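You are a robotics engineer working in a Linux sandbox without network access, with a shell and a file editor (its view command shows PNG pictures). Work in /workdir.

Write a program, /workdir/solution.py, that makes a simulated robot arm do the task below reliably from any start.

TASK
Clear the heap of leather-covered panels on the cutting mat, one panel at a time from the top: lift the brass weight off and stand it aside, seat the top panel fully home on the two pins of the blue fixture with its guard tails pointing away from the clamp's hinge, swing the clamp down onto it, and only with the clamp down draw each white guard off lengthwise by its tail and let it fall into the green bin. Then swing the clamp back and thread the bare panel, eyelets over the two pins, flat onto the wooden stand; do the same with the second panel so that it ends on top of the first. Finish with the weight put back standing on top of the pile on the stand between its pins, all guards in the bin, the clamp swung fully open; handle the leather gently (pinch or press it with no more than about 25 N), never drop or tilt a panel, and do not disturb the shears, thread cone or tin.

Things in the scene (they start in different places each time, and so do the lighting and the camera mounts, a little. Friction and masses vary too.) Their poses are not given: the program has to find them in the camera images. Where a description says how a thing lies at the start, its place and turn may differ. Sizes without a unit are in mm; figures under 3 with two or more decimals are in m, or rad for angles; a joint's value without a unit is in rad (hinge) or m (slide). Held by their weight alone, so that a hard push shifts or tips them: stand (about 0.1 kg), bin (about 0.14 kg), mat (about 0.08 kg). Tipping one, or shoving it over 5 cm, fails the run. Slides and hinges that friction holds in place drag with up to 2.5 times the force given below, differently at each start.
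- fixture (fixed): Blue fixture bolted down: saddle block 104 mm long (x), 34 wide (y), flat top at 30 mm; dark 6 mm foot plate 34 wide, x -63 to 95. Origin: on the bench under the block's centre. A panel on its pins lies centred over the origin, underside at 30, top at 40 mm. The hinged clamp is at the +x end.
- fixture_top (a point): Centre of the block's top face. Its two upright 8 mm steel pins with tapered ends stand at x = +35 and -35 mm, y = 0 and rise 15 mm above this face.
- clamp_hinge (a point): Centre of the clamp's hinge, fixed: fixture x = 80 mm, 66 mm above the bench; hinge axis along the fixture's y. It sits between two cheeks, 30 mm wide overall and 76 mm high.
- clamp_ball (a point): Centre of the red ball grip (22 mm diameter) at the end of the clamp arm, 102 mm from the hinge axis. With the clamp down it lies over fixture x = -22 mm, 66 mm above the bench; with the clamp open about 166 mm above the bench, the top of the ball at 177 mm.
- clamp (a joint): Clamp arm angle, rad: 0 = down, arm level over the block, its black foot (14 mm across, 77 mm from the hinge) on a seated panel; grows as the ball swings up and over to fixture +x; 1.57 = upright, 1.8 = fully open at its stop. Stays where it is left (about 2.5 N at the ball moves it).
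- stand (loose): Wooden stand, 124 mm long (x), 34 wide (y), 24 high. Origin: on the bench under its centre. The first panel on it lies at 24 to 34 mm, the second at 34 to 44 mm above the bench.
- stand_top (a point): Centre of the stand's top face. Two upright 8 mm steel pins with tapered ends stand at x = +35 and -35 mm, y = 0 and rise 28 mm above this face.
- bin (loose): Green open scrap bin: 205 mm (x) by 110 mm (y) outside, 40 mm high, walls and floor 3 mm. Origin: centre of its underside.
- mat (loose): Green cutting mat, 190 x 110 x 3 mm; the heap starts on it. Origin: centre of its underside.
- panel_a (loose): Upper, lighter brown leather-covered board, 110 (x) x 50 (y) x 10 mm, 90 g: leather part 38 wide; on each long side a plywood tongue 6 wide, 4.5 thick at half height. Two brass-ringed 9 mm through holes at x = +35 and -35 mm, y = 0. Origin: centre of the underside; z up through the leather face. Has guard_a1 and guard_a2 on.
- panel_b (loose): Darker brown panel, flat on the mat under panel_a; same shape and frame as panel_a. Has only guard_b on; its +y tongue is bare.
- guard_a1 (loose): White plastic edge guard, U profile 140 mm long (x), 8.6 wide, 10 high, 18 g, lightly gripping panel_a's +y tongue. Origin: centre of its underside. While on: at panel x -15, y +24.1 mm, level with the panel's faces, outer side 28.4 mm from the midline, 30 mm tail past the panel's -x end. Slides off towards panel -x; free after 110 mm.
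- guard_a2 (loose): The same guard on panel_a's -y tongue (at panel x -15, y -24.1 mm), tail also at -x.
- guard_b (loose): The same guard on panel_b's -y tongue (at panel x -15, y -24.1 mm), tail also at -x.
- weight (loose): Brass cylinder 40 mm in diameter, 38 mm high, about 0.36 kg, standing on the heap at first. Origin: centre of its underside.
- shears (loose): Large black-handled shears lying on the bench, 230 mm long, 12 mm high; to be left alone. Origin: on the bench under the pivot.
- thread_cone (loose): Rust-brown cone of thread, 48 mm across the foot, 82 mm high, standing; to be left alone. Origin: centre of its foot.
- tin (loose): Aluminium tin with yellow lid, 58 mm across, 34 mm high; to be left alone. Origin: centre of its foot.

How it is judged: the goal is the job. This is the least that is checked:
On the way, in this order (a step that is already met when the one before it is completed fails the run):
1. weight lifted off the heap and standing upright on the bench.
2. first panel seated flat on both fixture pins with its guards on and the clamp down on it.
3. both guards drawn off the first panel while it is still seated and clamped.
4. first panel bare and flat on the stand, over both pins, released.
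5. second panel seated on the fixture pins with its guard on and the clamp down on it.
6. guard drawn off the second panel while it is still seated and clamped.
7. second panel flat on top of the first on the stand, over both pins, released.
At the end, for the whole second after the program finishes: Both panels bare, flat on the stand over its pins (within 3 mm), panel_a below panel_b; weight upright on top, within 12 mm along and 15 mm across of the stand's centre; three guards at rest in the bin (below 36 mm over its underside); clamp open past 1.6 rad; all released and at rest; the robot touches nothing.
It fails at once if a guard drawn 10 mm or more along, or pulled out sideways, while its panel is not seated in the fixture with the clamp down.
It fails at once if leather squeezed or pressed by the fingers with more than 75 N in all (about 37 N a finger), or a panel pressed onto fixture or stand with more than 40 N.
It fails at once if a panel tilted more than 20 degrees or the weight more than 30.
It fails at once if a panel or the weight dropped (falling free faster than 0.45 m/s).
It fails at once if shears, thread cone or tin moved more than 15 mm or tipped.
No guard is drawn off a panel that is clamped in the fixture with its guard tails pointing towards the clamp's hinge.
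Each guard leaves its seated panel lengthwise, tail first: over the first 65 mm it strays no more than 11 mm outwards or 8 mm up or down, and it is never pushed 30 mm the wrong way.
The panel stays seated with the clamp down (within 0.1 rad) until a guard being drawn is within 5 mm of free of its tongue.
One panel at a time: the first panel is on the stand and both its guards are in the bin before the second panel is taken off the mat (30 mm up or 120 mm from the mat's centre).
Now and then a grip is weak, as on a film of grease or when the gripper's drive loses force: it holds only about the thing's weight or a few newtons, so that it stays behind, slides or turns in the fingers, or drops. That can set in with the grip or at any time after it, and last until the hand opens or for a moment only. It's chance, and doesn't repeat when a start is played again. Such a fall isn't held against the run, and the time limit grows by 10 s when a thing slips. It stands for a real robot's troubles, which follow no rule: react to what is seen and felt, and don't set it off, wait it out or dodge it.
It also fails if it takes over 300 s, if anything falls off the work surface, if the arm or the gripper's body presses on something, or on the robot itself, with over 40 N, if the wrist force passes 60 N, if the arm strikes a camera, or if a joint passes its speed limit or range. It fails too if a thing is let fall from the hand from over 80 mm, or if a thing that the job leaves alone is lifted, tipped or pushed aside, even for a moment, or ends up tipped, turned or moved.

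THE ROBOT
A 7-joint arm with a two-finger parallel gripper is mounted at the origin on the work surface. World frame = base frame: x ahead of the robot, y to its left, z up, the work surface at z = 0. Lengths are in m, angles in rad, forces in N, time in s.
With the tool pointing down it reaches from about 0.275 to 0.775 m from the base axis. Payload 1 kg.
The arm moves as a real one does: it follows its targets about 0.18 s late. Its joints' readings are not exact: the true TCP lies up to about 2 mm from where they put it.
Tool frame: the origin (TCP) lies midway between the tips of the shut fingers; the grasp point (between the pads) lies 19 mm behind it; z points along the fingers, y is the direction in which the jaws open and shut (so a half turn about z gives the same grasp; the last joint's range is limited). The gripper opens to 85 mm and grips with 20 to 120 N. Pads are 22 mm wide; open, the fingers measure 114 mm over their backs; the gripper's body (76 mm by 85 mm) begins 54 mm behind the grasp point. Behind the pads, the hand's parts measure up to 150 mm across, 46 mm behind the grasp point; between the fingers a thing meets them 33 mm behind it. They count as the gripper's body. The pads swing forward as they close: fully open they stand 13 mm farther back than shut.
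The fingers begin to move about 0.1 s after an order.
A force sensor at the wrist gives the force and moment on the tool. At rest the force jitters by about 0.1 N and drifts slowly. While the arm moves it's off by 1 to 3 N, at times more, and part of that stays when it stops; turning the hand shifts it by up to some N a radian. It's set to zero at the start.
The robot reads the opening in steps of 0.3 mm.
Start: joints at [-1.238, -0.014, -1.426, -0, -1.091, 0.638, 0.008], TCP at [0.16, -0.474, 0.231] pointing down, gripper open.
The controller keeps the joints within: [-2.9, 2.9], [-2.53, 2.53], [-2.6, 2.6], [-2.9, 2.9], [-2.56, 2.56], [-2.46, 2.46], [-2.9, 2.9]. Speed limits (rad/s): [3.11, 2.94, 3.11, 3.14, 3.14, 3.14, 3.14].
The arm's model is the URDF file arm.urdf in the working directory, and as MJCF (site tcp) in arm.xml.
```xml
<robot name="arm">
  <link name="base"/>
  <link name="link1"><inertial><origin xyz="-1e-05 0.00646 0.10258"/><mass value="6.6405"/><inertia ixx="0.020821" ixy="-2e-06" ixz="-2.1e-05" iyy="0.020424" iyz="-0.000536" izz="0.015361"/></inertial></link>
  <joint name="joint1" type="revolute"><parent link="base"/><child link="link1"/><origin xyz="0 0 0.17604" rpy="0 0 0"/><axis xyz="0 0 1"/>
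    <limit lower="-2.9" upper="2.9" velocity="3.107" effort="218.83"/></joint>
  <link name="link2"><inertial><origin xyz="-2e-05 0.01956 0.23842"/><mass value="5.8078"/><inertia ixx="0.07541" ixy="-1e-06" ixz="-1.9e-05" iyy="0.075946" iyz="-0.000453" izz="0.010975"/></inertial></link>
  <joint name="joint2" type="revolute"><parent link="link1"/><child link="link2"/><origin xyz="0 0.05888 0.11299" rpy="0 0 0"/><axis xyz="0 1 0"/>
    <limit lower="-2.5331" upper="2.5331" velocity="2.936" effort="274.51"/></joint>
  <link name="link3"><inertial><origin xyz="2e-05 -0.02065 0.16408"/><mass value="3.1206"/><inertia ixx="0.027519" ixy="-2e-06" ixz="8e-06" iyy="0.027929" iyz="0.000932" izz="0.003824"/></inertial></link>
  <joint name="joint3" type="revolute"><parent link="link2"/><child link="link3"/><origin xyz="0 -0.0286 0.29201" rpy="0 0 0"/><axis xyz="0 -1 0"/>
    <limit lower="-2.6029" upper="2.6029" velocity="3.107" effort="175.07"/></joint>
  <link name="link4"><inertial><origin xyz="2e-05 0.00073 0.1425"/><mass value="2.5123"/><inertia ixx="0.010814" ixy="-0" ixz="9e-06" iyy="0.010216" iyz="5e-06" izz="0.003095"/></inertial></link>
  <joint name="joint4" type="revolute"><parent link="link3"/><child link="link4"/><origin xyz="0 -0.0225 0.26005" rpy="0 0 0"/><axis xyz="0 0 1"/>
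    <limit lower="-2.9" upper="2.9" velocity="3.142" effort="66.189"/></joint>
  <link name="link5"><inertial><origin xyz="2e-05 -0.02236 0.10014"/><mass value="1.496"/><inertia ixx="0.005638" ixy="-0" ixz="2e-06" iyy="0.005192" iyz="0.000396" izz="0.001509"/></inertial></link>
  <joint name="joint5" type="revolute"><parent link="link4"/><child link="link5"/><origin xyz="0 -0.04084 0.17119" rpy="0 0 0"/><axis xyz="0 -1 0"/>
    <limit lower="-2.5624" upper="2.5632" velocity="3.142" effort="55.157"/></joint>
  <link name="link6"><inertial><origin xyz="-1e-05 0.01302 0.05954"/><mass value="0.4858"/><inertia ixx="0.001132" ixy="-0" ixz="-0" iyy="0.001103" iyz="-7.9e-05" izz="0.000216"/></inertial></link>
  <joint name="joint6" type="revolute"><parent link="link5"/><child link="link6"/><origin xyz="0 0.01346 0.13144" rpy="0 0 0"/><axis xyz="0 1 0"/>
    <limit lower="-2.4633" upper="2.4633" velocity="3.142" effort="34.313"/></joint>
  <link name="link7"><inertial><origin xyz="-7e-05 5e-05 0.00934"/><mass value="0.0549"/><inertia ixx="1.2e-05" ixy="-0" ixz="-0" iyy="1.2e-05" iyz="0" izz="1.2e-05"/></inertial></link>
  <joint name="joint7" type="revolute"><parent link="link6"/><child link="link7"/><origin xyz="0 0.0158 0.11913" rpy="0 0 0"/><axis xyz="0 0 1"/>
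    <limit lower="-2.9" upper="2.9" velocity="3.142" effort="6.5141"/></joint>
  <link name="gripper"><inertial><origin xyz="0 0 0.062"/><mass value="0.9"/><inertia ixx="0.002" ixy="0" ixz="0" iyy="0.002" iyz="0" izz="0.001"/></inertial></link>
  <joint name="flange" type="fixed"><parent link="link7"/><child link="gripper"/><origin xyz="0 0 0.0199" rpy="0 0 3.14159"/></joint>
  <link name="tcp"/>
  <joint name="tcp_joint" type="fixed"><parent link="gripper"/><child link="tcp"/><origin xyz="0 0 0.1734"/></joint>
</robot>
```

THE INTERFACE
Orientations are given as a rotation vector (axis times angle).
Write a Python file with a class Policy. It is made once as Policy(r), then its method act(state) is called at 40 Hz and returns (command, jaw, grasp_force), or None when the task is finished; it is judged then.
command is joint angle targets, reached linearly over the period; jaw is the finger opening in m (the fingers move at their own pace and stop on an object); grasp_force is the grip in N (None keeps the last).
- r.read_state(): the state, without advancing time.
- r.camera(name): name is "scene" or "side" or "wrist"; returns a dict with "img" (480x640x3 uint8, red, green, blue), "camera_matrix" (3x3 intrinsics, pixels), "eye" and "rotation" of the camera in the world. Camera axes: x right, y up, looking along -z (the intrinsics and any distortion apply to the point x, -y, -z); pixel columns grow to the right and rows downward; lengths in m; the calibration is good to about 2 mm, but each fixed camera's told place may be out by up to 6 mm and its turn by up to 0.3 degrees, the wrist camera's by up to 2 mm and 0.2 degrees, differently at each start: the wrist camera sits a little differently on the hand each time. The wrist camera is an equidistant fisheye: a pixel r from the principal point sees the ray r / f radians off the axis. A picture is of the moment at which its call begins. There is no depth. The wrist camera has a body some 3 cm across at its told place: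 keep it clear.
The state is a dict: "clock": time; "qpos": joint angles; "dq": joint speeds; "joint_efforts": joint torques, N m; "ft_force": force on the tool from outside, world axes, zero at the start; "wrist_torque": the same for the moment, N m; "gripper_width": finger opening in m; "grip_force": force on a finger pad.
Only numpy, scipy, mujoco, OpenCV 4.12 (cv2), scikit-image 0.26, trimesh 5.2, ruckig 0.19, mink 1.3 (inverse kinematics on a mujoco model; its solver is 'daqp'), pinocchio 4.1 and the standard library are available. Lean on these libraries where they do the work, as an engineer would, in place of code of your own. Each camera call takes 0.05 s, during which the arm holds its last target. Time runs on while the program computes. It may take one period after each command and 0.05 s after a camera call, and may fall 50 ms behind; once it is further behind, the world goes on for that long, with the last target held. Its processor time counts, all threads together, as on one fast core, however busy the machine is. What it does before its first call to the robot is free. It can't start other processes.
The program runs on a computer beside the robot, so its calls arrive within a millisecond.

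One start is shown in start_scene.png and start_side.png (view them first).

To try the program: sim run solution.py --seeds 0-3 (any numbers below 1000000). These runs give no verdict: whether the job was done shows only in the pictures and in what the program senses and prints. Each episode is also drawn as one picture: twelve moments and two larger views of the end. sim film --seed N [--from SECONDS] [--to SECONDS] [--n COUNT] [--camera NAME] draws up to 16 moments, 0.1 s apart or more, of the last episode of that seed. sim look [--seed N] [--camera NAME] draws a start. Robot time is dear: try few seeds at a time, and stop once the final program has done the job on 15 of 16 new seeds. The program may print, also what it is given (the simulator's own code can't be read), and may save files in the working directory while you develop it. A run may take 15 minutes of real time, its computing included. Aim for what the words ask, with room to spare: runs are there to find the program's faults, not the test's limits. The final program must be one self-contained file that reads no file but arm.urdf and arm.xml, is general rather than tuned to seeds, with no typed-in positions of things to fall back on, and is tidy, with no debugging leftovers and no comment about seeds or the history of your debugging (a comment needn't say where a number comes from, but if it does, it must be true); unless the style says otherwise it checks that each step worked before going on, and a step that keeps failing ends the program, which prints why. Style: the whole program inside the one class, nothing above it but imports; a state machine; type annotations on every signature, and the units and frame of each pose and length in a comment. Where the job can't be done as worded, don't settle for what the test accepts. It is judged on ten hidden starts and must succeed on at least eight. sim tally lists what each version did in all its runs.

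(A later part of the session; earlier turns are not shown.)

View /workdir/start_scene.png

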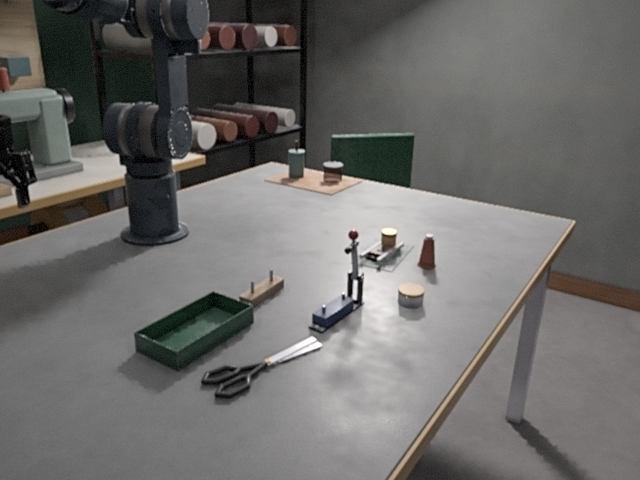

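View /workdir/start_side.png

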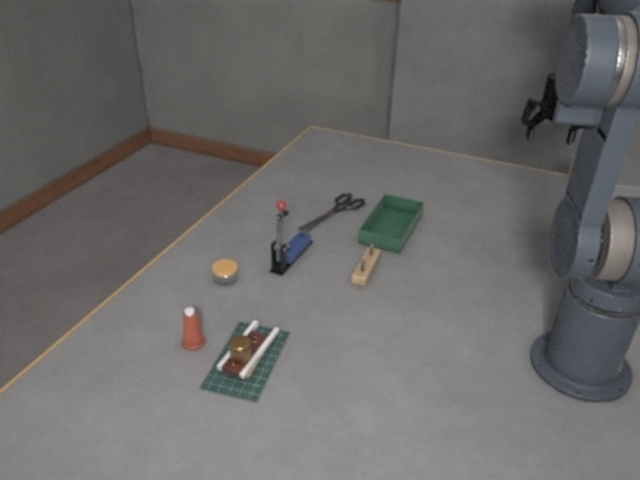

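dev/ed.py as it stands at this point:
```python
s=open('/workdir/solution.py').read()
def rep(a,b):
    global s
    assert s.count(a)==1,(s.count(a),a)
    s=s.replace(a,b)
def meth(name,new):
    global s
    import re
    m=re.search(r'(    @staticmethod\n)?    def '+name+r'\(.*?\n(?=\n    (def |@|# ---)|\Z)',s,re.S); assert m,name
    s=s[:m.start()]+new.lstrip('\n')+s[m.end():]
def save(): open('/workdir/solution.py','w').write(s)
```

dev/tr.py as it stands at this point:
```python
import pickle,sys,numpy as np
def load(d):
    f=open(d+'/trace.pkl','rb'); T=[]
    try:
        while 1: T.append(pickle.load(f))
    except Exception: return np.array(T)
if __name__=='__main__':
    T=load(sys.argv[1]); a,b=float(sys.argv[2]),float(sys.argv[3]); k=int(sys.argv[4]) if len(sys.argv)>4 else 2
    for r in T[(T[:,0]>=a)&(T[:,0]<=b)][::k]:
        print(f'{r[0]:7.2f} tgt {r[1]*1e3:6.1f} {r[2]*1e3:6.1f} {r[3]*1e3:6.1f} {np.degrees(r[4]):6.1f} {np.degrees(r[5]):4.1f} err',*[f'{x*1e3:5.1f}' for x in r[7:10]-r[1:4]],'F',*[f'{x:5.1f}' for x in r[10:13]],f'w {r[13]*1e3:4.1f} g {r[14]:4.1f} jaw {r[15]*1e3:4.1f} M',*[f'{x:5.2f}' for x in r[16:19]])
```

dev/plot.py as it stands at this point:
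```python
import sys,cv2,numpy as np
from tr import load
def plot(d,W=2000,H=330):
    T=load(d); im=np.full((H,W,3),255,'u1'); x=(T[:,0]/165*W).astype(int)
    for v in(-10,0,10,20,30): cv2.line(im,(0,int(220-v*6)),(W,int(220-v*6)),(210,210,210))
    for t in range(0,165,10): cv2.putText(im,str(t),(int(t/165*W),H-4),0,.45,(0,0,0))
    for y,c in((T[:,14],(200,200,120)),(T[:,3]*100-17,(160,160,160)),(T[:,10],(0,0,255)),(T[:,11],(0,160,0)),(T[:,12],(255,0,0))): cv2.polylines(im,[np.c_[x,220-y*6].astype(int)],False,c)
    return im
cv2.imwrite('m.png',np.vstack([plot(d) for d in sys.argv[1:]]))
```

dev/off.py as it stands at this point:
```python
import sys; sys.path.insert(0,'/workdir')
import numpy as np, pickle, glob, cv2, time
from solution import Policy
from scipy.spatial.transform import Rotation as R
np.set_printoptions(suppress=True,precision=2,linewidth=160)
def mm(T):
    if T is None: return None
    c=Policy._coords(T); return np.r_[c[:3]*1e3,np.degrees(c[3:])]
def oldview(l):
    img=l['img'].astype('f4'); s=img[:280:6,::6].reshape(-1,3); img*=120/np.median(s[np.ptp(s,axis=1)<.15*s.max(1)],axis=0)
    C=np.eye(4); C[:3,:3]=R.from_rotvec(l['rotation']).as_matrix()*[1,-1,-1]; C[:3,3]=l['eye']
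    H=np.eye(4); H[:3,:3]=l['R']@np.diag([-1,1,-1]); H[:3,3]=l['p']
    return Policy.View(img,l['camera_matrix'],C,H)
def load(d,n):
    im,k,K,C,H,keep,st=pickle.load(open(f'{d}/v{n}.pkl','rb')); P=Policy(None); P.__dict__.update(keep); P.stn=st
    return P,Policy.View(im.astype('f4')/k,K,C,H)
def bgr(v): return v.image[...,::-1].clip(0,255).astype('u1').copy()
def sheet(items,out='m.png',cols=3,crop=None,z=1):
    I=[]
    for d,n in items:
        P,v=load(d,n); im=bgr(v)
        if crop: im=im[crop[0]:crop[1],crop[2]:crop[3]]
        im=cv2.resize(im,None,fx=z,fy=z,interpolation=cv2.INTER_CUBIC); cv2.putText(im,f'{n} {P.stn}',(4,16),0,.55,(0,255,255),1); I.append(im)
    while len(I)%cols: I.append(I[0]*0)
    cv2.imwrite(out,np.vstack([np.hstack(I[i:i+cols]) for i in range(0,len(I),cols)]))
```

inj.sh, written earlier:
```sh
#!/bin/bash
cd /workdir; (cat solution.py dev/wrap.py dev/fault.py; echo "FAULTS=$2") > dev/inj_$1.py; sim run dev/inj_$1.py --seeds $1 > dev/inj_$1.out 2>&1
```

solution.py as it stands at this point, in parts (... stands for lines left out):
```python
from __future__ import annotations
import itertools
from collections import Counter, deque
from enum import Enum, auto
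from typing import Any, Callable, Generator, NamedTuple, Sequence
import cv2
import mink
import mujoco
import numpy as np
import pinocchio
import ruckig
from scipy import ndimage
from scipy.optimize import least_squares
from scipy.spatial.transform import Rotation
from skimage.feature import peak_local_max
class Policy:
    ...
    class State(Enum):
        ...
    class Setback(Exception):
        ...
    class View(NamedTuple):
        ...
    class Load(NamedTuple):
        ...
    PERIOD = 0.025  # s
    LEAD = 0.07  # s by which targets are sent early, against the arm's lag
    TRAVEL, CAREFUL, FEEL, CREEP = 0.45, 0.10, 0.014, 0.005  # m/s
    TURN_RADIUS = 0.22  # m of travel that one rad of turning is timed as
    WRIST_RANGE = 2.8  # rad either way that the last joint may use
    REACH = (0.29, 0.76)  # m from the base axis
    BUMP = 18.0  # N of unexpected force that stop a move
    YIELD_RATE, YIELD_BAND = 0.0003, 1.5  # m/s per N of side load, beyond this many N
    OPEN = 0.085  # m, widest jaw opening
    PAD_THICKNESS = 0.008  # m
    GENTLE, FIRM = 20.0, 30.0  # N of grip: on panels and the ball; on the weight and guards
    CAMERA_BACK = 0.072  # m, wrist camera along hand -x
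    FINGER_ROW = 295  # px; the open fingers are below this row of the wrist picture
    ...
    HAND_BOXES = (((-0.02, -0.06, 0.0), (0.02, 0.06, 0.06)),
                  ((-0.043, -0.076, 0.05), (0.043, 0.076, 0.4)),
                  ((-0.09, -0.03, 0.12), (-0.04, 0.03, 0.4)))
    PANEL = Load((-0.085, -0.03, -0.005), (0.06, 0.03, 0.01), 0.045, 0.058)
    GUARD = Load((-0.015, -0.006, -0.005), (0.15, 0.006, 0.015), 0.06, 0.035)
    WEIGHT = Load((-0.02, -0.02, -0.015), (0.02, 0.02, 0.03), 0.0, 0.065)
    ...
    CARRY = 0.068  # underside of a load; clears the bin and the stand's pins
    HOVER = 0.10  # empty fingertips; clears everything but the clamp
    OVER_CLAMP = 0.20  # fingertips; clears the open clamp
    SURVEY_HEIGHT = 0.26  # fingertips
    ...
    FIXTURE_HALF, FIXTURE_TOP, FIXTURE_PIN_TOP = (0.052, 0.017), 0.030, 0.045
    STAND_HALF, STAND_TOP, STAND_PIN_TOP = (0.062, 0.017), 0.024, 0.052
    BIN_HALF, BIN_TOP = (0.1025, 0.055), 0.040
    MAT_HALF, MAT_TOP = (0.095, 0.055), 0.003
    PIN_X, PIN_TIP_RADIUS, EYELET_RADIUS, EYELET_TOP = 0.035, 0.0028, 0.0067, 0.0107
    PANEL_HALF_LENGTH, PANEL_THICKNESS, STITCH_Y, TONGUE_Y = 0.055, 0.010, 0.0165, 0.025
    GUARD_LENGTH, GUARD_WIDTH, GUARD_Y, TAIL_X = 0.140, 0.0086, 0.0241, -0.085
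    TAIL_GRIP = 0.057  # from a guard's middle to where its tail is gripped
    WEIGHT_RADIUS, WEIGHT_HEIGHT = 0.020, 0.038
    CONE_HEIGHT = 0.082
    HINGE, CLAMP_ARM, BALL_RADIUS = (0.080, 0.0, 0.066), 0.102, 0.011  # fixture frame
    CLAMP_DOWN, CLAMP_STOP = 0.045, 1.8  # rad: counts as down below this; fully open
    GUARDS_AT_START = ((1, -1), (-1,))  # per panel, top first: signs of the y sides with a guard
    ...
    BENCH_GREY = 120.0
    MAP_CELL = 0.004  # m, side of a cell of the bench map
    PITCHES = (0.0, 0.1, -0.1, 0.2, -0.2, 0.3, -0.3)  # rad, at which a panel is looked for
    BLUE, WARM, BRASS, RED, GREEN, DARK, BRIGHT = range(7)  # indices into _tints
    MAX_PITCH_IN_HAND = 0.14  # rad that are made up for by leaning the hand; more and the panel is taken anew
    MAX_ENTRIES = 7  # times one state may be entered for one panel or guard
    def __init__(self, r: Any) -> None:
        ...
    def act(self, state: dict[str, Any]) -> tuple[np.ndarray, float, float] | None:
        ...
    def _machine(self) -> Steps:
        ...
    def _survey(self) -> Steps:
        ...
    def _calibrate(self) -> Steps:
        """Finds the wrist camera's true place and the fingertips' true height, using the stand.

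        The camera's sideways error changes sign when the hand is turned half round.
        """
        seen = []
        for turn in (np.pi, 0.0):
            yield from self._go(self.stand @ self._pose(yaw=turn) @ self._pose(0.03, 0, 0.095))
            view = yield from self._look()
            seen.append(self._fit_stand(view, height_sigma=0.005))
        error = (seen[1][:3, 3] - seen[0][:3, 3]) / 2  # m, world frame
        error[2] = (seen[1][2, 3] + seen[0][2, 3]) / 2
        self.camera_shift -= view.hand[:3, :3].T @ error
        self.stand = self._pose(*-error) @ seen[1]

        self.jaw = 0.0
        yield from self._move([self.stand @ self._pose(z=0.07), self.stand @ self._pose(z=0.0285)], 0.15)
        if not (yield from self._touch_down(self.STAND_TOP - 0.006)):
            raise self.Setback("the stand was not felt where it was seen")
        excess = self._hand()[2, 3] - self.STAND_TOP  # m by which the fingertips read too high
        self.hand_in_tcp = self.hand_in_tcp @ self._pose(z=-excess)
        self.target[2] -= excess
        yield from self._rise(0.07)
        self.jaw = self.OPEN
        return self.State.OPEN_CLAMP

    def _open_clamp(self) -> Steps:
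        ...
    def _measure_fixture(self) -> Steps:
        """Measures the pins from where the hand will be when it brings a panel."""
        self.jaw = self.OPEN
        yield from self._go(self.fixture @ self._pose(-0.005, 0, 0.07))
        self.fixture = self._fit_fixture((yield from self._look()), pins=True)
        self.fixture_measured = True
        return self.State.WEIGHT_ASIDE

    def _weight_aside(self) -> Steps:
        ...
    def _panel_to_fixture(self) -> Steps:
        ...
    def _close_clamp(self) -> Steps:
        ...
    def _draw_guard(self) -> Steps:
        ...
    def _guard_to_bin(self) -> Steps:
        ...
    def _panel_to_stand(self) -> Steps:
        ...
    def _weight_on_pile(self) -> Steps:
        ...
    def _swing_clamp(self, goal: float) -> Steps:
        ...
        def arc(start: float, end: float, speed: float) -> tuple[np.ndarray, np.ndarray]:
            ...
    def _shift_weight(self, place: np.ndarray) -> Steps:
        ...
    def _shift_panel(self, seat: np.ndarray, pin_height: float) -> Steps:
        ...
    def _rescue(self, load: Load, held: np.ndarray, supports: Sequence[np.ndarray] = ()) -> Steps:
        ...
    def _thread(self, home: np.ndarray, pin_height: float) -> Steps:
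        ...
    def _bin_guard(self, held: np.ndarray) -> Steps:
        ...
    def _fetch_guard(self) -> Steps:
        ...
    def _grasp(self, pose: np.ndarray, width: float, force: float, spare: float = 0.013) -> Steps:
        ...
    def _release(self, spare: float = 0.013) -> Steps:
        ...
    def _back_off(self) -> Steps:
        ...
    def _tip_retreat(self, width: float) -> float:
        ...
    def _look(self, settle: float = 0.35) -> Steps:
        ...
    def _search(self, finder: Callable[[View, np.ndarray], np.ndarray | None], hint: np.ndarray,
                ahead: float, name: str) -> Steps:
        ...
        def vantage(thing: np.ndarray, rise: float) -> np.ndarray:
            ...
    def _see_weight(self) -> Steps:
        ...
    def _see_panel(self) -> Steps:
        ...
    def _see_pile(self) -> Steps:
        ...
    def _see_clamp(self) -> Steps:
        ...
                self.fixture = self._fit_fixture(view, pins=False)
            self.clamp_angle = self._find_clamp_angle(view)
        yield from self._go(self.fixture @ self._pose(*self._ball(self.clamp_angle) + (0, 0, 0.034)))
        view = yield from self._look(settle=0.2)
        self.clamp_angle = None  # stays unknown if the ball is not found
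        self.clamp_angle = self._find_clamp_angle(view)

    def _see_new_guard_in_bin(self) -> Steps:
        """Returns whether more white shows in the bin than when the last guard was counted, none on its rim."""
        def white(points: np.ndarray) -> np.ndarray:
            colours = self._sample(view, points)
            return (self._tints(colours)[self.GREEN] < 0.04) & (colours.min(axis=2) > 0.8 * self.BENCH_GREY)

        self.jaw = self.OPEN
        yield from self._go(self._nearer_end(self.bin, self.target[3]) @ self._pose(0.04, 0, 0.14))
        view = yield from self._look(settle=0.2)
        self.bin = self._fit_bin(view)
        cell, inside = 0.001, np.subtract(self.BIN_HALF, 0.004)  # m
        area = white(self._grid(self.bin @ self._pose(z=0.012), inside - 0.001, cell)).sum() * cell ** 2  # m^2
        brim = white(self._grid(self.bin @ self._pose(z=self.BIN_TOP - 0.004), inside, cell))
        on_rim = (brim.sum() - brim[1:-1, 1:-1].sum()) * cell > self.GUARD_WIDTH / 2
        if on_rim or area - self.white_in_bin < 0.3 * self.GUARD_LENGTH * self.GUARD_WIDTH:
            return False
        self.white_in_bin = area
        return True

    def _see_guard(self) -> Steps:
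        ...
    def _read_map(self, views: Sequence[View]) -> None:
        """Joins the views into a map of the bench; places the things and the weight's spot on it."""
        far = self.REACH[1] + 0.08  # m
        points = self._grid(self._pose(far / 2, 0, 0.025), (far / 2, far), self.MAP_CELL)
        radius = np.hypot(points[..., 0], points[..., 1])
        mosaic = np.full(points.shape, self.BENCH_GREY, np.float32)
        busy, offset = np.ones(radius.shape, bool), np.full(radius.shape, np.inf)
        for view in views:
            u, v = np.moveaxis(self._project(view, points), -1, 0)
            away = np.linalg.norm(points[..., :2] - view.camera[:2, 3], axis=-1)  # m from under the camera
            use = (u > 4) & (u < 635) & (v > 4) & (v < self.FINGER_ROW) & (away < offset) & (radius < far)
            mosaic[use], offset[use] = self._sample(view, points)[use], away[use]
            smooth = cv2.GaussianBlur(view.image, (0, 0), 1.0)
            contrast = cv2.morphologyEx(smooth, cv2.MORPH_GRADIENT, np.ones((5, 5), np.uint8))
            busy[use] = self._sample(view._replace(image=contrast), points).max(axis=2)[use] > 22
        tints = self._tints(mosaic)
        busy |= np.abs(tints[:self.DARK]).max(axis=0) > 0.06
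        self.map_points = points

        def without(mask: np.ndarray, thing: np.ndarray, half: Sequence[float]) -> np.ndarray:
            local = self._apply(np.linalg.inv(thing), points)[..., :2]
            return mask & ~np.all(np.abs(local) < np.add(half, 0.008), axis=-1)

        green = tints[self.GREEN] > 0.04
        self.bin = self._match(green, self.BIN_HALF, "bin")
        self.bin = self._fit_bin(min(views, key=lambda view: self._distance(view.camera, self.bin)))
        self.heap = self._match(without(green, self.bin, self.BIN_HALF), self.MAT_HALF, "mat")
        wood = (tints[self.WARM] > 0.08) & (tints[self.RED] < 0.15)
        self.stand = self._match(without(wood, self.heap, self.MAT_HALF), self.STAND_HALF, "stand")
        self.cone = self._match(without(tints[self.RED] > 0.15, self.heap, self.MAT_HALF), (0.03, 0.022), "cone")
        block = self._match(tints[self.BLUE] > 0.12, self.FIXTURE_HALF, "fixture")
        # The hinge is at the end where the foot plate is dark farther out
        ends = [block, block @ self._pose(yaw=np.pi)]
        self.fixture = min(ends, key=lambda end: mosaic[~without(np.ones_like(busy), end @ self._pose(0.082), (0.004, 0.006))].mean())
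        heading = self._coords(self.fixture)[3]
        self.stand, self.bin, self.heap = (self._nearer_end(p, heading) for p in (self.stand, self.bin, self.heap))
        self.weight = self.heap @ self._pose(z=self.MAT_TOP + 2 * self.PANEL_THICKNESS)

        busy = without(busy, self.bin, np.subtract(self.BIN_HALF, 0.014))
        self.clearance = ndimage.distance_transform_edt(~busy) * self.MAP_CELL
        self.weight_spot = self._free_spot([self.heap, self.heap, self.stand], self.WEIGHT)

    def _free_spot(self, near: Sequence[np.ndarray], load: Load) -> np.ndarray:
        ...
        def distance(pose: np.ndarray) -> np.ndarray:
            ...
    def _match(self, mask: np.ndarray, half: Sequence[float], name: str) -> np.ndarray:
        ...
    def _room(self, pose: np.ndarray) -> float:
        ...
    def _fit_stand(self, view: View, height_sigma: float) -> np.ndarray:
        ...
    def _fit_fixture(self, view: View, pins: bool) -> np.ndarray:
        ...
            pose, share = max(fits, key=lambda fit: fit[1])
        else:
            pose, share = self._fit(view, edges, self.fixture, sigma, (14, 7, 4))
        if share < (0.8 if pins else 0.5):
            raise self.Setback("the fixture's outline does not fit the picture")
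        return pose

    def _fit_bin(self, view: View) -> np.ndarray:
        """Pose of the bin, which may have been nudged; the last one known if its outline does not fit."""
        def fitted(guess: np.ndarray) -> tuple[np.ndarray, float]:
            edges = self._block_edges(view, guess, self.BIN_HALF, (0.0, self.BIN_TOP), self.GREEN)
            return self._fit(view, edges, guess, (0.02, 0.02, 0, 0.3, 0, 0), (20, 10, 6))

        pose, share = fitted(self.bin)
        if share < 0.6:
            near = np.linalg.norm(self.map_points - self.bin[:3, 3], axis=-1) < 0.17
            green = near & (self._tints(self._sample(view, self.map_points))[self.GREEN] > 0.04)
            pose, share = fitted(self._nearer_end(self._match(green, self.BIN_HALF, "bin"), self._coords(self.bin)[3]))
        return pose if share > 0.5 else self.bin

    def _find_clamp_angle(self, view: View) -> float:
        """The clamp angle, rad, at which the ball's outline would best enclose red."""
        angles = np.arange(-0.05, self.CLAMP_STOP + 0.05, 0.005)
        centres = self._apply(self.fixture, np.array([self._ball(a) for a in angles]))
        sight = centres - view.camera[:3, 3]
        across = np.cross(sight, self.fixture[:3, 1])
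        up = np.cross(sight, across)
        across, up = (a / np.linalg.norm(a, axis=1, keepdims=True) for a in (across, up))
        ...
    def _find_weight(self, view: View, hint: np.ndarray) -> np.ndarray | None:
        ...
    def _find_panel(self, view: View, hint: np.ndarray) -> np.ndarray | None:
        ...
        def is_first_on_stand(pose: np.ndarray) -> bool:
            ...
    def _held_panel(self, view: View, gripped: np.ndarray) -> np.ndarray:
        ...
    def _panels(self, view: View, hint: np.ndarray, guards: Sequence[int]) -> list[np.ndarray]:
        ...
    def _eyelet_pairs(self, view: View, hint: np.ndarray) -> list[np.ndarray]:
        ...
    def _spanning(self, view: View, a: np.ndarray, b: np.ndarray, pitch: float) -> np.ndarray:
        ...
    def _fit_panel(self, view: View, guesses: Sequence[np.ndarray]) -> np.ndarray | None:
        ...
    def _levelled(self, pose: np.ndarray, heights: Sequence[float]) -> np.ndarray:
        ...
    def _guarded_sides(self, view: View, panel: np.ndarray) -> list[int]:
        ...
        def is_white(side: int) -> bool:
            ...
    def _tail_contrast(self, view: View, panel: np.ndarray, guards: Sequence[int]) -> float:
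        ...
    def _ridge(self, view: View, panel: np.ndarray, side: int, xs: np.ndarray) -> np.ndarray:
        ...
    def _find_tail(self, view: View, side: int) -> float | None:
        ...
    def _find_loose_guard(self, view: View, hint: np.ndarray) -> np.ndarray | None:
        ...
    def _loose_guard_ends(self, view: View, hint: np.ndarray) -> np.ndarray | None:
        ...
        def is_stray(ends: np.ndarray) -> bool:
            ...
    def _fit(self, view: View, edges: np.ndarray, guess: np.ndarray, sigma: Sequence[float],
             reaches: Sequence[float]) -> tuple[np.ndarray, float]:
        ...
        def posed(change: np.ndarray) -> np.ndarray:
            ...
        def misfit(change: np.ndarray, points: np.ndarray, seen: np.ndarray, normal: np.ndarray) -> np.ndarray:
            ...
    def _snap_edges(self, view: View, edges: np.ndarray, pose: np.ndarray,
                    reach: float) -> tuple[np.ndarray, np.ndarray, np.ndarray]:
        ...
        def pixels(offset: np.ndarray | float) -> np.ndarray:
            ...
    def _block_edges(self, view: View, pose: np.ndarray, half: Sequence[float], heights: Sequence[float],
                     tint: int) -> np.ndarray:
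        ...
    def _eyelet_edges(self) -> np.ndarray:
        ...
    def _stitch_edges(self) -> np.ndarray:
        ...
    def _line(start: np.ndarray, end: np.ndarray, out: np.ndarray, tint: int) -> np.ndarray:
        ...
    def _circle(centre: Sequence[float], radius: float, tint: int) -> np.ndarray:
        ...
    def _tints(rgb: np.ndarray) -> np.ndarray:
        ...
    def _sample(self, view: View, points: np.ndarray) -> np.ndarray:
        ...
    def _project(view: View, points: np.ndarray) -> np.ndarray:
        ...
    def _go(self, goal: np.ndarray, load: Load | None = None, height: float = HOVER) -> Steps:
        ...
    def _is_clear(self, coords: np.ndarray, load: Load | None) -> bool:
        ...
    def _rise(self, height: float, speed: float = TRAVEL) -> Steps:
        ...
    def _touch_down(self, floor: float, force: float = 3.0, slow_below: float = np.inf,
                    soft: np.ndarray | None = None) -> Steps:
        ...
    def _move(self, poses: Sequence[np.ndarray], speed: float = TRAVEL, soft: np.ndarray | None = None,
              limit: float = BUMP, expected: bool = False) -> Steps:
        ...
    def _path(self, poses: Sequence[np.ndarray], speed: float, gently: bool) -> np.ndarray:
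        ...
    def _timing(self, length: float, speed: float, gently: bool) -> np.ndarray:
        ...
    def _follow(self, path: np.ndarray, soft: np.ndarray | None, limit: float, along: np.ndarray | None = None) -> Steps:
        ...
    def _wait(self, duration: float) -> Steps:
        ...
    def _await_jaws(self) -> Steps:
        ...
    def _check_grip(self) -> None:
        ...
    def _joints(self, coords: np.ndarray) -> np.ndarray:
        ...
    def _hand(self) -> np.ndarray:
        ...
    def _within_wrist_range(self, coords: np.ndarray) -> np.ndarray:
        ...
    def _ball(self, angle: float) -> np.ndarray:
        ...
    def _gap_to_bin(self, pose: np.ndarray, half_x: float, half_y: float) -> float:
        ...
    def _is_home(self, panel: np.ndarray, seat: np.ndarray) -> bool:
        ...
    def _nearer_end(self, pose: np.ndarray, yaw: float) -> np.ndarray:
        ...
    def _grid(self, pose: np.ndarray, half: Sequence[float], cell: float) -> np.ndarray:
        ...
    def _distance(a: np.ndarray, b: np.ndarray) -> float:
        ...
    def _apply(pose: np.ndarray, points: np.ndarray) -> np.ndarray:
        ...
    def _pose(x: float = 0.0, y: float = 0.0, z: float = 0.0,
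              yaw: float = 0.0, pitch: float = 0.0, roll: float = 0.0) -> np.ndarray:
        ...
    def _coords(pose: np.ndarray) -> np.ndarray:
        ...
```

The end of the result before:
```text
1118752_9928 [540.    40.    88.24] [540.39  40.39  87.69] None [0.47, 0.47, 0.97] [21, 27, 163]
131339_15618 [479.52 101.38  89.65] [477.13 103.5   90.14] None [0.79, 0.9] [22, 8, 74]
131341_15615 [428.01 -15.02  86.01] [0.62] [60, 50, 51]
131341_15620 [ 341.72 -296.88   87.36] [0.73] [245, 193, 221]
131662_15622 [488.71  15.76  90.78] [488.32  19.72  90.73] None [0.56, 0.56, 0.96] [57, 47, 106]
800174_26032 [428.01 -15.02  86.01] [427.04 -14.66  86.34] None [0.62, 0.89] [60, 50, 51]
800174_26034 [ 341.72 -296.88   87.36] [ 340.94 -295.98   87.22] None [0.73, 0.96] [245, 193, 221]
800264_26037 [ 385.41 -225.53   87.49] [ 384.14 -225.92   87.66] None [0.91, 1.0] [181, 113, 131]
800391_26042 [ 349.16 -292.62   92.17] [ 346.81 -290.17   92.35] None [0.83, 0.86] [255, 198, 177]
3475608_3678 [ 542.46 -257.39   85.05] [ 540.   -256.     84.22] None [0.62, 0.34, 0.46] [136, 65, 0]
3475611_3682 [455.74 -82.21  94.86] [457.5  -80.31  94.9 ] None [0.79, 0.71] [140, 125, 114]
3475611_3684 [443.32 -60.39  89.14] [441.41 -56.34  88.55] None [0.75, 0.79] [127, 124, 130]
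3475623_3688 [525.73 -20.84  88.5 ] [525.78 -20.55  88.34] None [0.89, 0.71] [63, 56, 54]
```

```bash
cd /workdir/dev; python - <<'E'
from ed import *
meth('_fit_bin','''
    def _fit_bin(self, view: View) -> np.ndarray:
        """Pose of the bin, which may have been nudged; rough if its outline is not all in view."""
        def fitted(guess: np.ndarray) -> np.ndarray | None:
            edges = self._block_edges(view, guess, self.BIN_HALF, (0.0, self.BIN_TOP), self.GREEN)
            pose, share = self._fit(view, edges, guess, (0.02, 0.02, 0, 0.3, 0, 0), (20, 10, 6))
            return pose if share > 0.55 else None

        pose = fitted(self.bin)
        if pose is None:
            near = np.linalg.norm(self.map_points - self.bin[:3, 3], axis=-1) < 0.17
            green = near & (self._tints(self._sample(view, self.map_points))[self.GREEN] > 0.04)
            rough = self._nearer_end(self._match(green, self.BIN_HALF, "bin"), self._coords(self.bin)[3])
            pose = fitted(rough)
        return rough if pose is None else pose
''')
rep("""        self.bin = self._fit_bin(min(views, key=lambda view: self._distance(view.camera, self.bin)))
""","")
rep("""        yield from self._go(self._nearer_end(self.bin, self.target[3]) @ self._pose(0.04, 0, 0.14))
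        view = yield from self._look(settle=0.2)
        self.bin = self._fit_bin(view)
""","""        view = yield from self._see_bin()
""")
rep("""        self.jaw = self.OPEN
        view = yield from self._see_bin()""","""        view = yield from self._see_bin()""")
rep("""    def _see_new_guard_in_bin(""","""    def _see_bin(self) -> Steps:
        \"\"\"Measures the bin from right above it; returns the View.\"\"\"
        self.jaw = self.OPEN
        for _ in range(3):
            yield from self._go(self._nearer_end(self.bin, self.target[3]) @ self._pose(0.025, 0, 0.14))
            view = yield from self._look(settle=0.2)
            before, self.bin = self.bin, self._fit_bin(view)
            if self._distance(before, self.bin) < 0.015:
                break
        return view

    def _see_new_guard_in_bin(""")
rep("""        \"\"\"Measures the pins from where the hand will be when it brings a panel.\"\"\"
""","""        \"\"\"Measures the pins from where the hand will be when it brings a panel; the bin too if it is close.\"\"\"
""")
rep("""        self.fixture_measured = True
""","""        if self._gap_to_bin(self.fixture @ self._pose(-0.09), 0.14, 0.045) < 0.02:
            yield from self._see_bin()
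        self.fixture_measured = True
""")
save()
E
cd ..
dev/inj.sh 22 "[]" &
dev/inj.sh 118 "[]" &
dev/inj.sh 145 "[]" &
dev/inj.sh 156 "[('weight',2,.05,'drop'),('guard',1,2.55,'drop'),('guard',3,2.7,'drop')]" &
wait; cat dev/inj_{22,118,145,156}.out; for d in $(ls -dt data/r* | head -4); do echo $d; grep -E "fit_bin|loose|fit_fix" $d/log.txt; done
```

```text
seed 22: ran (159.83 s, 1.38 s of it while the program computed)
  peaks (forces smoothed over 0.04 s; joint_speed as a share of its limit): {'wrist_N': 27.43, 'joint_speed': 0.63}
  printed:
    data/r224688663_20901
    The bin is in the way: the guard's last 40 mm are eased off sideways.
    Job done after 158 s.
seed 22 drawn, picture: /workdir/pics/film_25_22.png
1 run
seed 118: ran (163.37 s, 0.9 s of it while the program computed)
  peaks (forces smoothed over 0.04 s; joint_speed as a share of its limit): {'wrist_N': 19.09, 'joint_speed': 0.65}
  printed:
    data/r224688644_20891
    58.6 s, DRAW_GUARD: the grip is weak.
    The bin is in the way: the guard's last 40 mm are eased off sideways.
    The bin is in the way: the guard's last 40 mm are eased off sideways.
    The bin is in the way: the guard's last 40 mm are eased off sideways.
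    Job done after 162 s.
seed 118 drawn, picture: /workdir/pics/film_22_118.png
1 run
seed 145: ran (168.65 s, 0.92 s of it while the program computed)
  peaks (forces smoothed over 0.04 s; joint_speed as a share of its limit): {'wrist_N': 24.89, 'joint_speed': 0.66}
  printed:
    data/r224688574_20895
    142.0 s, while putting it down: the grip was lost.
    142.0 s, PANEL_TO_STAND: the grip has gone weak.
    Job done after 167 s.
seed 145 drawn, picture: /workdir/pics/film_24_145.png
1 run
seed 156: ran (196.56 s, 1.13 s of it while the program computed)
  peaks (forces smoothed over 0.04 s; joint_speed as a share of its limit): {'wrist_N': 22.86, 'joint_speed': 0.67}
  printed:
    data/r224688567_20893
       inject drop guard at 62.8
    63.4 s, DRAW_GUARD: the grip was lost.
       inject drop guard at 90.0
    90.5 s, DRAW_GUARD: the grip was lost.
    151.7 s, DRAW_GUARD: the grip is weak.
       inject drop weight at 189.7
    Job done after 195 s.
seed 156 drawn, picture: /workdir/pics/film_23_156.png
1 run
data/r224688567_20893
  16.6   v6 _fit_fixture [546.8 -42.6   0.   80.5  -0.    0. ]
  25.4   v9 _fit_fixture [547.  -42.    0.   80.3  -0.    0. ]
  26.8   v10 _fit_bin [426.  -12.1   0.   89.6  -0.    0. ]
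  66.5   v20 _fit_bin [426.  -12.1   0.   89.6  -0.    0. ]
  67.5   v21 _find_loose_guard None
  68.6   v22 _find_loose_guard None
  69.9   v23 _find_loose_guard None
  71.2   v24 _find_loose_guard None
  72.5   v25 _find_loose_guard [ 484.1 -145.6    0.    80.    -0.     0. ]
  73.8   v26 _find_loose_guard [ 483.9 -145.6    0.    80.1   -0.     0. ]
  83.9   v29 _fit_bin [425.5 -12.    0.   89.1  -0.    0. ]
  93.8   v32 _fit_bin [425.5 -12.    0.   89.2  -0.    0. ]
  95.0   v33 _find_loose_guard [ 428.9 -173.9    0.    79.4   -0.     0. ]
 105.0   v36 _fit_bin [425.5 -12.    0.   89.1  -0.    0. ]
 164.0   v51 _fit_bin [425.4 -12.    0.   89.   -0.    0. ]
data/r224688574_20895
  16.6   v6 _fit_fixture [675.9 -91.1   0.   83.6  -0.    0. ]
  25.8   v9 _fit_fixture [676.  -90.8   0.   83.5  -0.    0. ]
  27.9   v10 _fit_bin [566.9 -31.8   0.   89.9  -0.    0. ]
  66.0   v19 _fit_bin [567.1 -31.8   0.   89.9  -0.    0. ]
  76.1   v21 _fit_bin [567.2 -31.8   0.   89.8  -0.    0. ]
 127.2   v35 _fit_bin [567.2 -31.8   0.   89.9  -0.    0. ]
data/r224688644_20891
  16.5   v6 _fit_fixture [594.2 126.9   0.   83.8  -0.    0. ]
  25.1   v9 _fit_fixture [594.4 127.    0.   83.6  -0.    0. ]
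  26.6   v10 _fit_bin [ 567.9 -100.8    0.    94.2   -0.     0. ]
  70.3   v20 _fit_bin [ 568.  -126.9    0.    97.    -0.     0. ]
  71.1   v21 _fit_bin [ 568.1 -126.8    0.    96.7   -0.     0. ]
  80.5   v23 _fit_bin [ 566.8 -137.3    0.    94.    -0.     0. ]
 130.7   v37 _fit_bin [ 566.6 -137.1    0.    94.    -0.     0. ]
data/r224688663_20901
  16.3   v6 _fit_fixture [608.1  -5.    0.   93.7  -0.    0. ]
  25.0   v9 _fit_fixture [608.1  -4.8   0.   93.8  -0.    0. ]
  26.6   v10 _fit_bin [ 537.9 -257.5    0.    84.9   -0.     0. ]
  66.0   v19 _fit_bin [ 536.4 -261.     0.    84.6   -0.     0. ]
  75.4   v21 _fit_bin [ 536.5 -260.9    0.    84.5   -0.     0. ]
 126.0   v35 _fit_bin [ 536.5 -260.8    0.    84.5   -0.     0. ]
```

```bash
cd /workdir; grep -A9 "14[12].* == _back" data/r224688574_20895/log.txt; python dev/tr.py data/r224688574_20895 140.9 142.2 2; python dev/plot.py data/r224688644_20891 data/r224688574_20895 data/r224688663_20901; cd dev;  python -c "
from off import *
import os; os.chdir('..')
d='data/r224688644_20891'
sheet([(d,n) for n in (10,19,20,22,23,37)],'m2.png')"
```

View /workdir/m.png

View /workdir/m2.png

```text
 142.0 == _back_off
 143.1 == _panel_to_stand
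 146.5   v42 _find_panel [675.2 -90.8  30.2  83.5   0.1   0. ]
 150.1   grasp 49.4 22.1 [-0.3  0.1  6.1]
 152.6   v43 _held_panel [-0.4  0.2  4.2 -0.1  0.   0. ]
 155.2   thread True [-0.2  0.1  0.2 -0.   0.  -0. ] [-0.2  0.9  5.6]
 156.0 == _panel_to_stand
 156.8   v44 _find_panel [ 492.4 -303.7   33.9   95.    -0.     0. ]
 156.8 == _weight_on_pile
 158.6   v45 _find_weight [435.7 -19.8   0.   84.2  -0.    0. ]
 140.90 tgt  676.0  -90.5   25.8   83.5  0.0 err  -0.9   0.2  -0.3 F   0.3  -0.0  -0.0 w 62.8 g  0.0 jaw 63.0 M  0.00  0.01  0.00
 140.95 tgt  676.0  -90.5   25.8   83.5  0.0 err  -0.5   0.1  -0.3 F   0.5  -0.3   0.4 w 62.8 g  0.0 jaw 63.0 M  0.00 -0.00  0.00
 141.00 tgt  676.0  -90.5   25.8   83.5  0.0 err  -0.3   0.1  -0.2 F   0.2  -0.2  -0.0 w 62.8 g  0.0 jaw  0.0 M  0.00 -0.00 -0.00
 141.05 tgt  676.0  -90.5   25.8   83.5  0.0 err  -0.2   0.1  -0.2 F   0.3  -0.1   0.1 w 62.8 g  0.0 jaw  0.0 M  0.01  0.01  0.00
 141.10 tgt  676.0  -90.5   25.8   83.5  0.0 err  -0.2   0.1  -0.2 F   0.4  -0.2   0.0 w 60.5 g  0.0 jaw  0.0 M  0.00  0.00  0.00
 141.15 tgt  676.0  -90.5   25.8   83.5  0.0 err  -0.1   0.1  -0.2 F   0.1  -0.1  -0.2 w 53.6 g  0.0 jaw  0.0 M  0.01  0.00  0.00
 141.20 tgt  676.0  -90.5   25.8   83.5  0.0 err   0.0   0.0  -0.1 F  -0.1  -0.5   5.5 w 49.4 g 21.1 jaw  0.0 M -0.07 -0.02 -0.01
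 141.25 tgt  676.0  -90.5   25.9   83.5  0.0 err   0.1   0.0  -0.2 F  -1.3  -0.2   6.8 w 49.4 g 21.1 jaw  0.0 M -0.01  0.21  0.00
 141.30 tgt  676.0  -90.5   26.0   83.5  0.0 err   0.1   0.0  -0.3 F  -1.5  -0.1   6.6 w 49.4 g 21.1 jaw  0.0 M -0.02  0.22 -0.00
 141.35 tgt  676.0  -90.5   26.1   83.5  0.0 err   0.1   0.0  -0.4 F  -1.5  -0.1   6.6 w 49.4 g 21.1 jaw  0.0 M -0.02  0.22  0.00
 141.40 tgt  676.0  -90.5   26.1   83.5  0.0 err   0.1   0.0  -0.5 F   0.4   0.1  -0.8 w 49.4 g 21.2 jaw  0.0 M  0.00 -0.01  0.00
 141.45 tgt  676.0  -90.5   26.1   83.5  0.0 err   0.1   0.1  -0.5 F   0.4  -0.2  -1.0 w 49.4 g 18.7 jaw  0.0 M  0.00 -0.00  0.01
 141.50 tgt  676.0  -90.5   26.2   83.5  0.0 err   0.1   0.1  -0.6 F   0.6  -0.2  -1.1 w 49.7 g 12.2 jaw  0.0 M  0.01  0.00  0.00
 141.55 tgt  676.0  -90.5   26.8   83.5  0.0 err   0.0   0.1  -1.2 F   0.5  -0.1  -1.1 w 49.7 g 11.0 jaw  0.0 M  0.00  0.01  0.00
 141.60 tgt  676.0  -90.5   27.8   83.5  0.0 err   0.0   0.1  -2.2 F   0.4  -0.0  -0.9 w 49.7 g 10.8 jaw  0.0 M -0.00  0.01  0.00
 141.65 tgt  676.0  -90.5   29.3   83.5  0.0 err   0.1   0.1  -3.7 F   0.5  -0.2  -0.9 w 49.7 g 10.8 jaw  0.0 M  0.00  0.01  0.01
 141.70 tgt  676.0  -90.5   31.2   83.5  0.0 err   0.1   0.1  -5.6 F   0.4   0.1  -1.0 w 49.7 g 10.8 jaw  0.0 M  0.00  0.00  0.01
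 141.75 tgt  676.0  -90.5   33.2   83.5  0.0 err   0.1   0.1  -7.6 F   0.5  -0.1  -0.8 w 49.7 g 10.8 jaw  0.0 M -0.00 -0.00  0.00
 141.80 tgt  676.0  -90.5   35.2   83.5  0.0 err  -0.3   0.1  -9.5 F   3.0  -0.7  -1.4 w 49.7 g 10.7 jaw  0.0 M -0.11 -0.47 -0.01
 141.85 tgt  676.0  -90.5   37.2   83.5  0.0 err  -0.4   0.1 -10.5 F   4.1  -0.6  -1.3 w 49.7 g 10.5 jaw  0.0 M -0.08 -0.67 -0.01
 141.90 tgt  676.1  -90.5   39.2   83.5  0.0 err  -0.5   0.1 -10.6 F   5.0  -0.9  -1.2 w 49.7 g 10.0 jaw  0.0 M -0.10 -0.83  0.00
 141.95 tgt  676.1  -90.5   41.1   83.5  0.0 err  -0.6   0.1  -9.5 F   4.6  -0.4  -1.0 w 49.7 g  8.2 jaw  0.0 M -0.09 -0.75 -0.00
 142.00 tgt  676.1  -90.5   41.1   83.5  0.0 err  -0.6   0.1  -6.2 F   2.7  -0.8  -0.5 w 49.4 g  1.9 jaw  0.0 M -0.07 -0.65  0.01
 142.05 tgt  676.1  -90.5   41.1   83.5  0.0 err  -1.3   0.2  -3.3 F  -0.2   0.1   0.5 w 41.8 g  0.0 jaw 62.3 M  0.00  0.03  0.01
 142.10 tgt  676.1  -90.5   41.1   83.5  0.0 err  -0.7   0.1  -1.3 F   1.4  -0.2   0.5 w 33.9 g  0.0 jaw 62.3 M -0.00 -0.08  0.01
 142.15 tgt  676.1  -90.5   41.1   83.5  0.0 err  -0.2   0.1  -0.4 F   0.7   0.1  -0.1 w 32.2 g  0.0 jaw 62.3 M  0.01 -0.01  0.01
 142.20 tgt  676.1  -90.5   41.1   83.5  0.0 err  -0.2   0.1  -0.3 F   0.3   0.0  -0.2 w 39.5 g  0.0 jaw 62.3 M  0.01  0.01  0.01
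```

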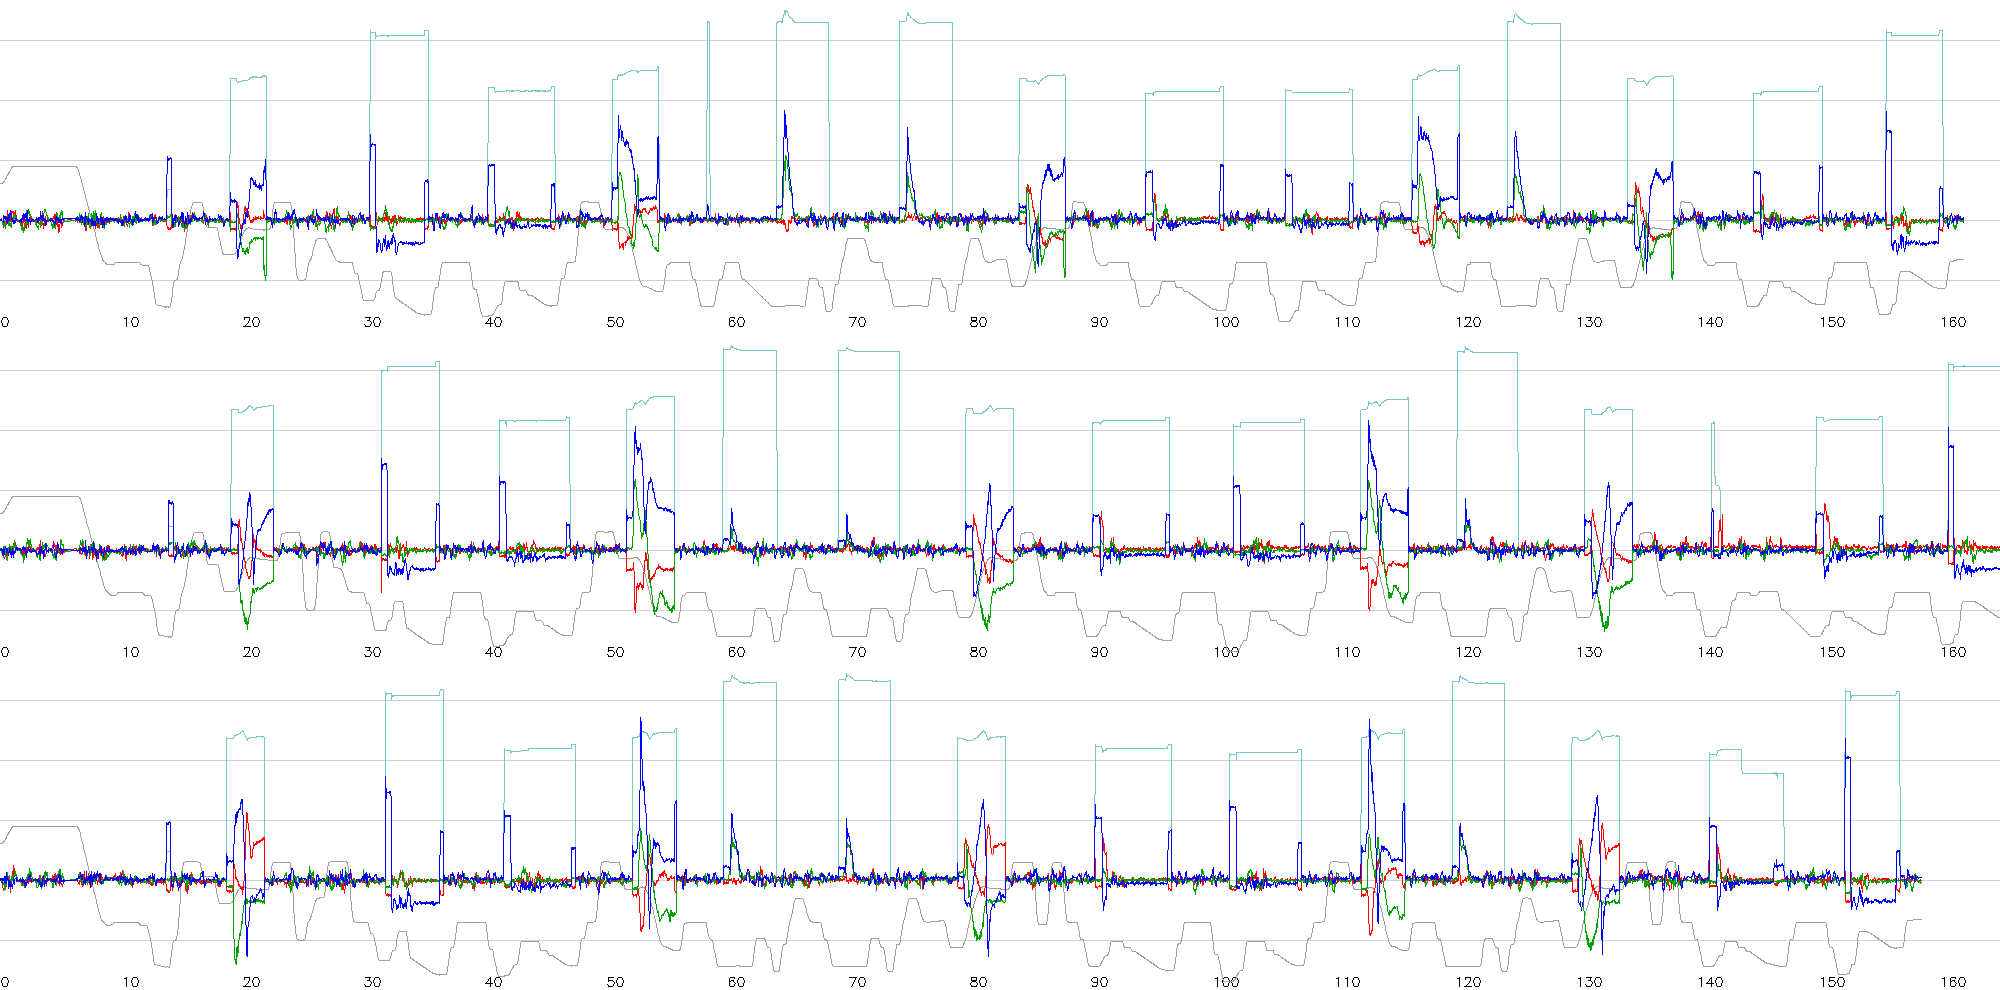

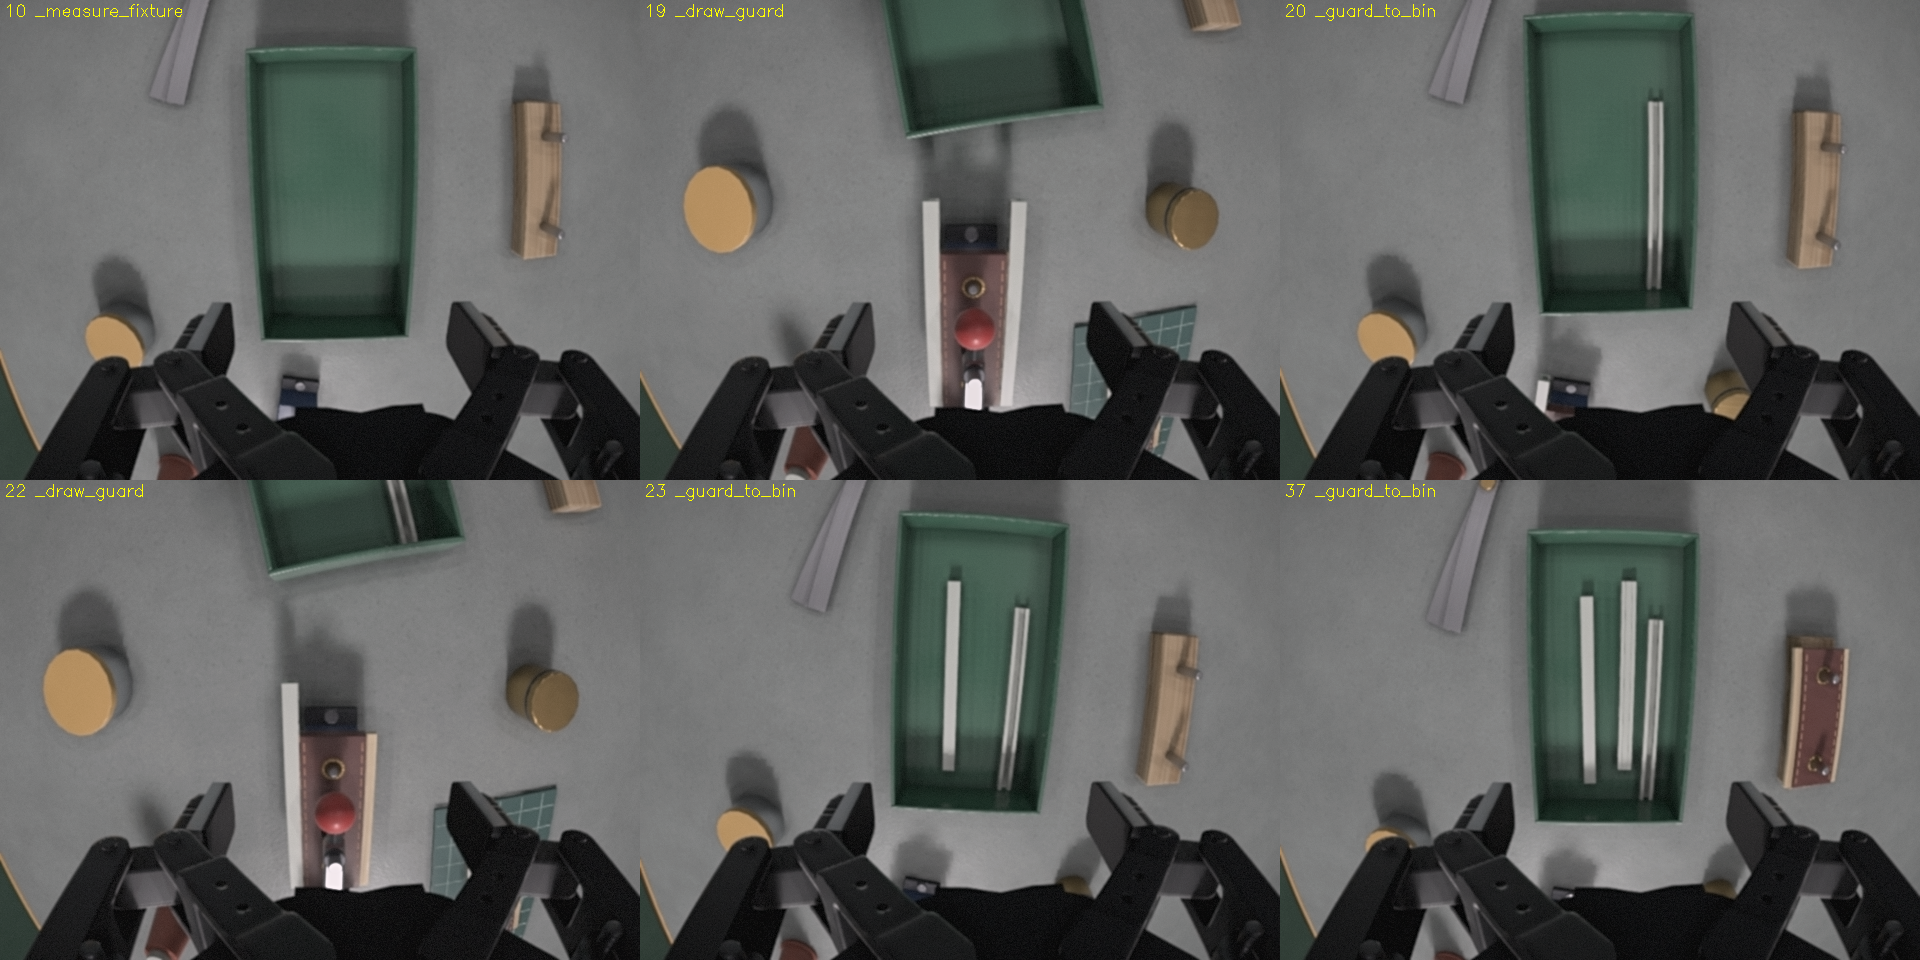

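```bash
cd /workdir; cat > dev/t11.py <<'E'
import glob,numpy as np
from tr import load
from scipy.ndimage import label
out={}
for d in sorted(glob.glob('data/r*'))[2:]:
    T=load(d); L,n=label(T[:,20]>0)
    for i in range(1,n+1):
        S=T[L==i]; w=S[0,20]*1e3; k='guard' if w<13 else 'ball' if w<25 else 'weight' if w<44 else 'panel'
        out.setdefault(k,[]).append(round(S[:,14].min()/(30 if k in('guard','weight') else 20),2))
for k,v in out.items(): print(k,len(v),[float(x) for x in sorted(v)[:22]],max(v))
E
python dev/t11.py
```

```text
ball 76 [1.0, 1.12, 1.12, 1.12, 1.12, 1.12, 1.13, 1.13, 1.13, 1.13, 1.13, 1.13, 1.13, 1.13, 1.13, 1.13, 1.14, 1.14, 1.14, 1.14, 1.14, 1.14] 1.26
weight 33 [0.02, 0.88, 0.9, 0.96, 0.98, 0.98, 0.98, 0.99, 0.99, 0.99, 0.99, 0.99, 0.99, 1.0, 1.0, 1.0, 1.0, 1.0, 1.0, 1.0, 1.0, 1.01] 1.33
panel 65 [0.03, 0.03, 0.1, 0.3, 0.37, 0.42, 0.85, 0.88, 1.0, 1.0, 1.0, 1.01, 1.01, 1.02, 1.02, 1.02, 1.03, 1.03, 1.03, 1.03, 1.04, 1.04] 1.15
guard 49 [0.0, 0.02, 0.04, 0.06, 0.88, 1.0, 1.0, 1.0, 1.0, 1.07, 1.08, 1.08, 1.09, 1.09, 1.09, 1.09, 1.09, 1.09, 1.09, 1.09, 1.09, 1.09] 1.37
```

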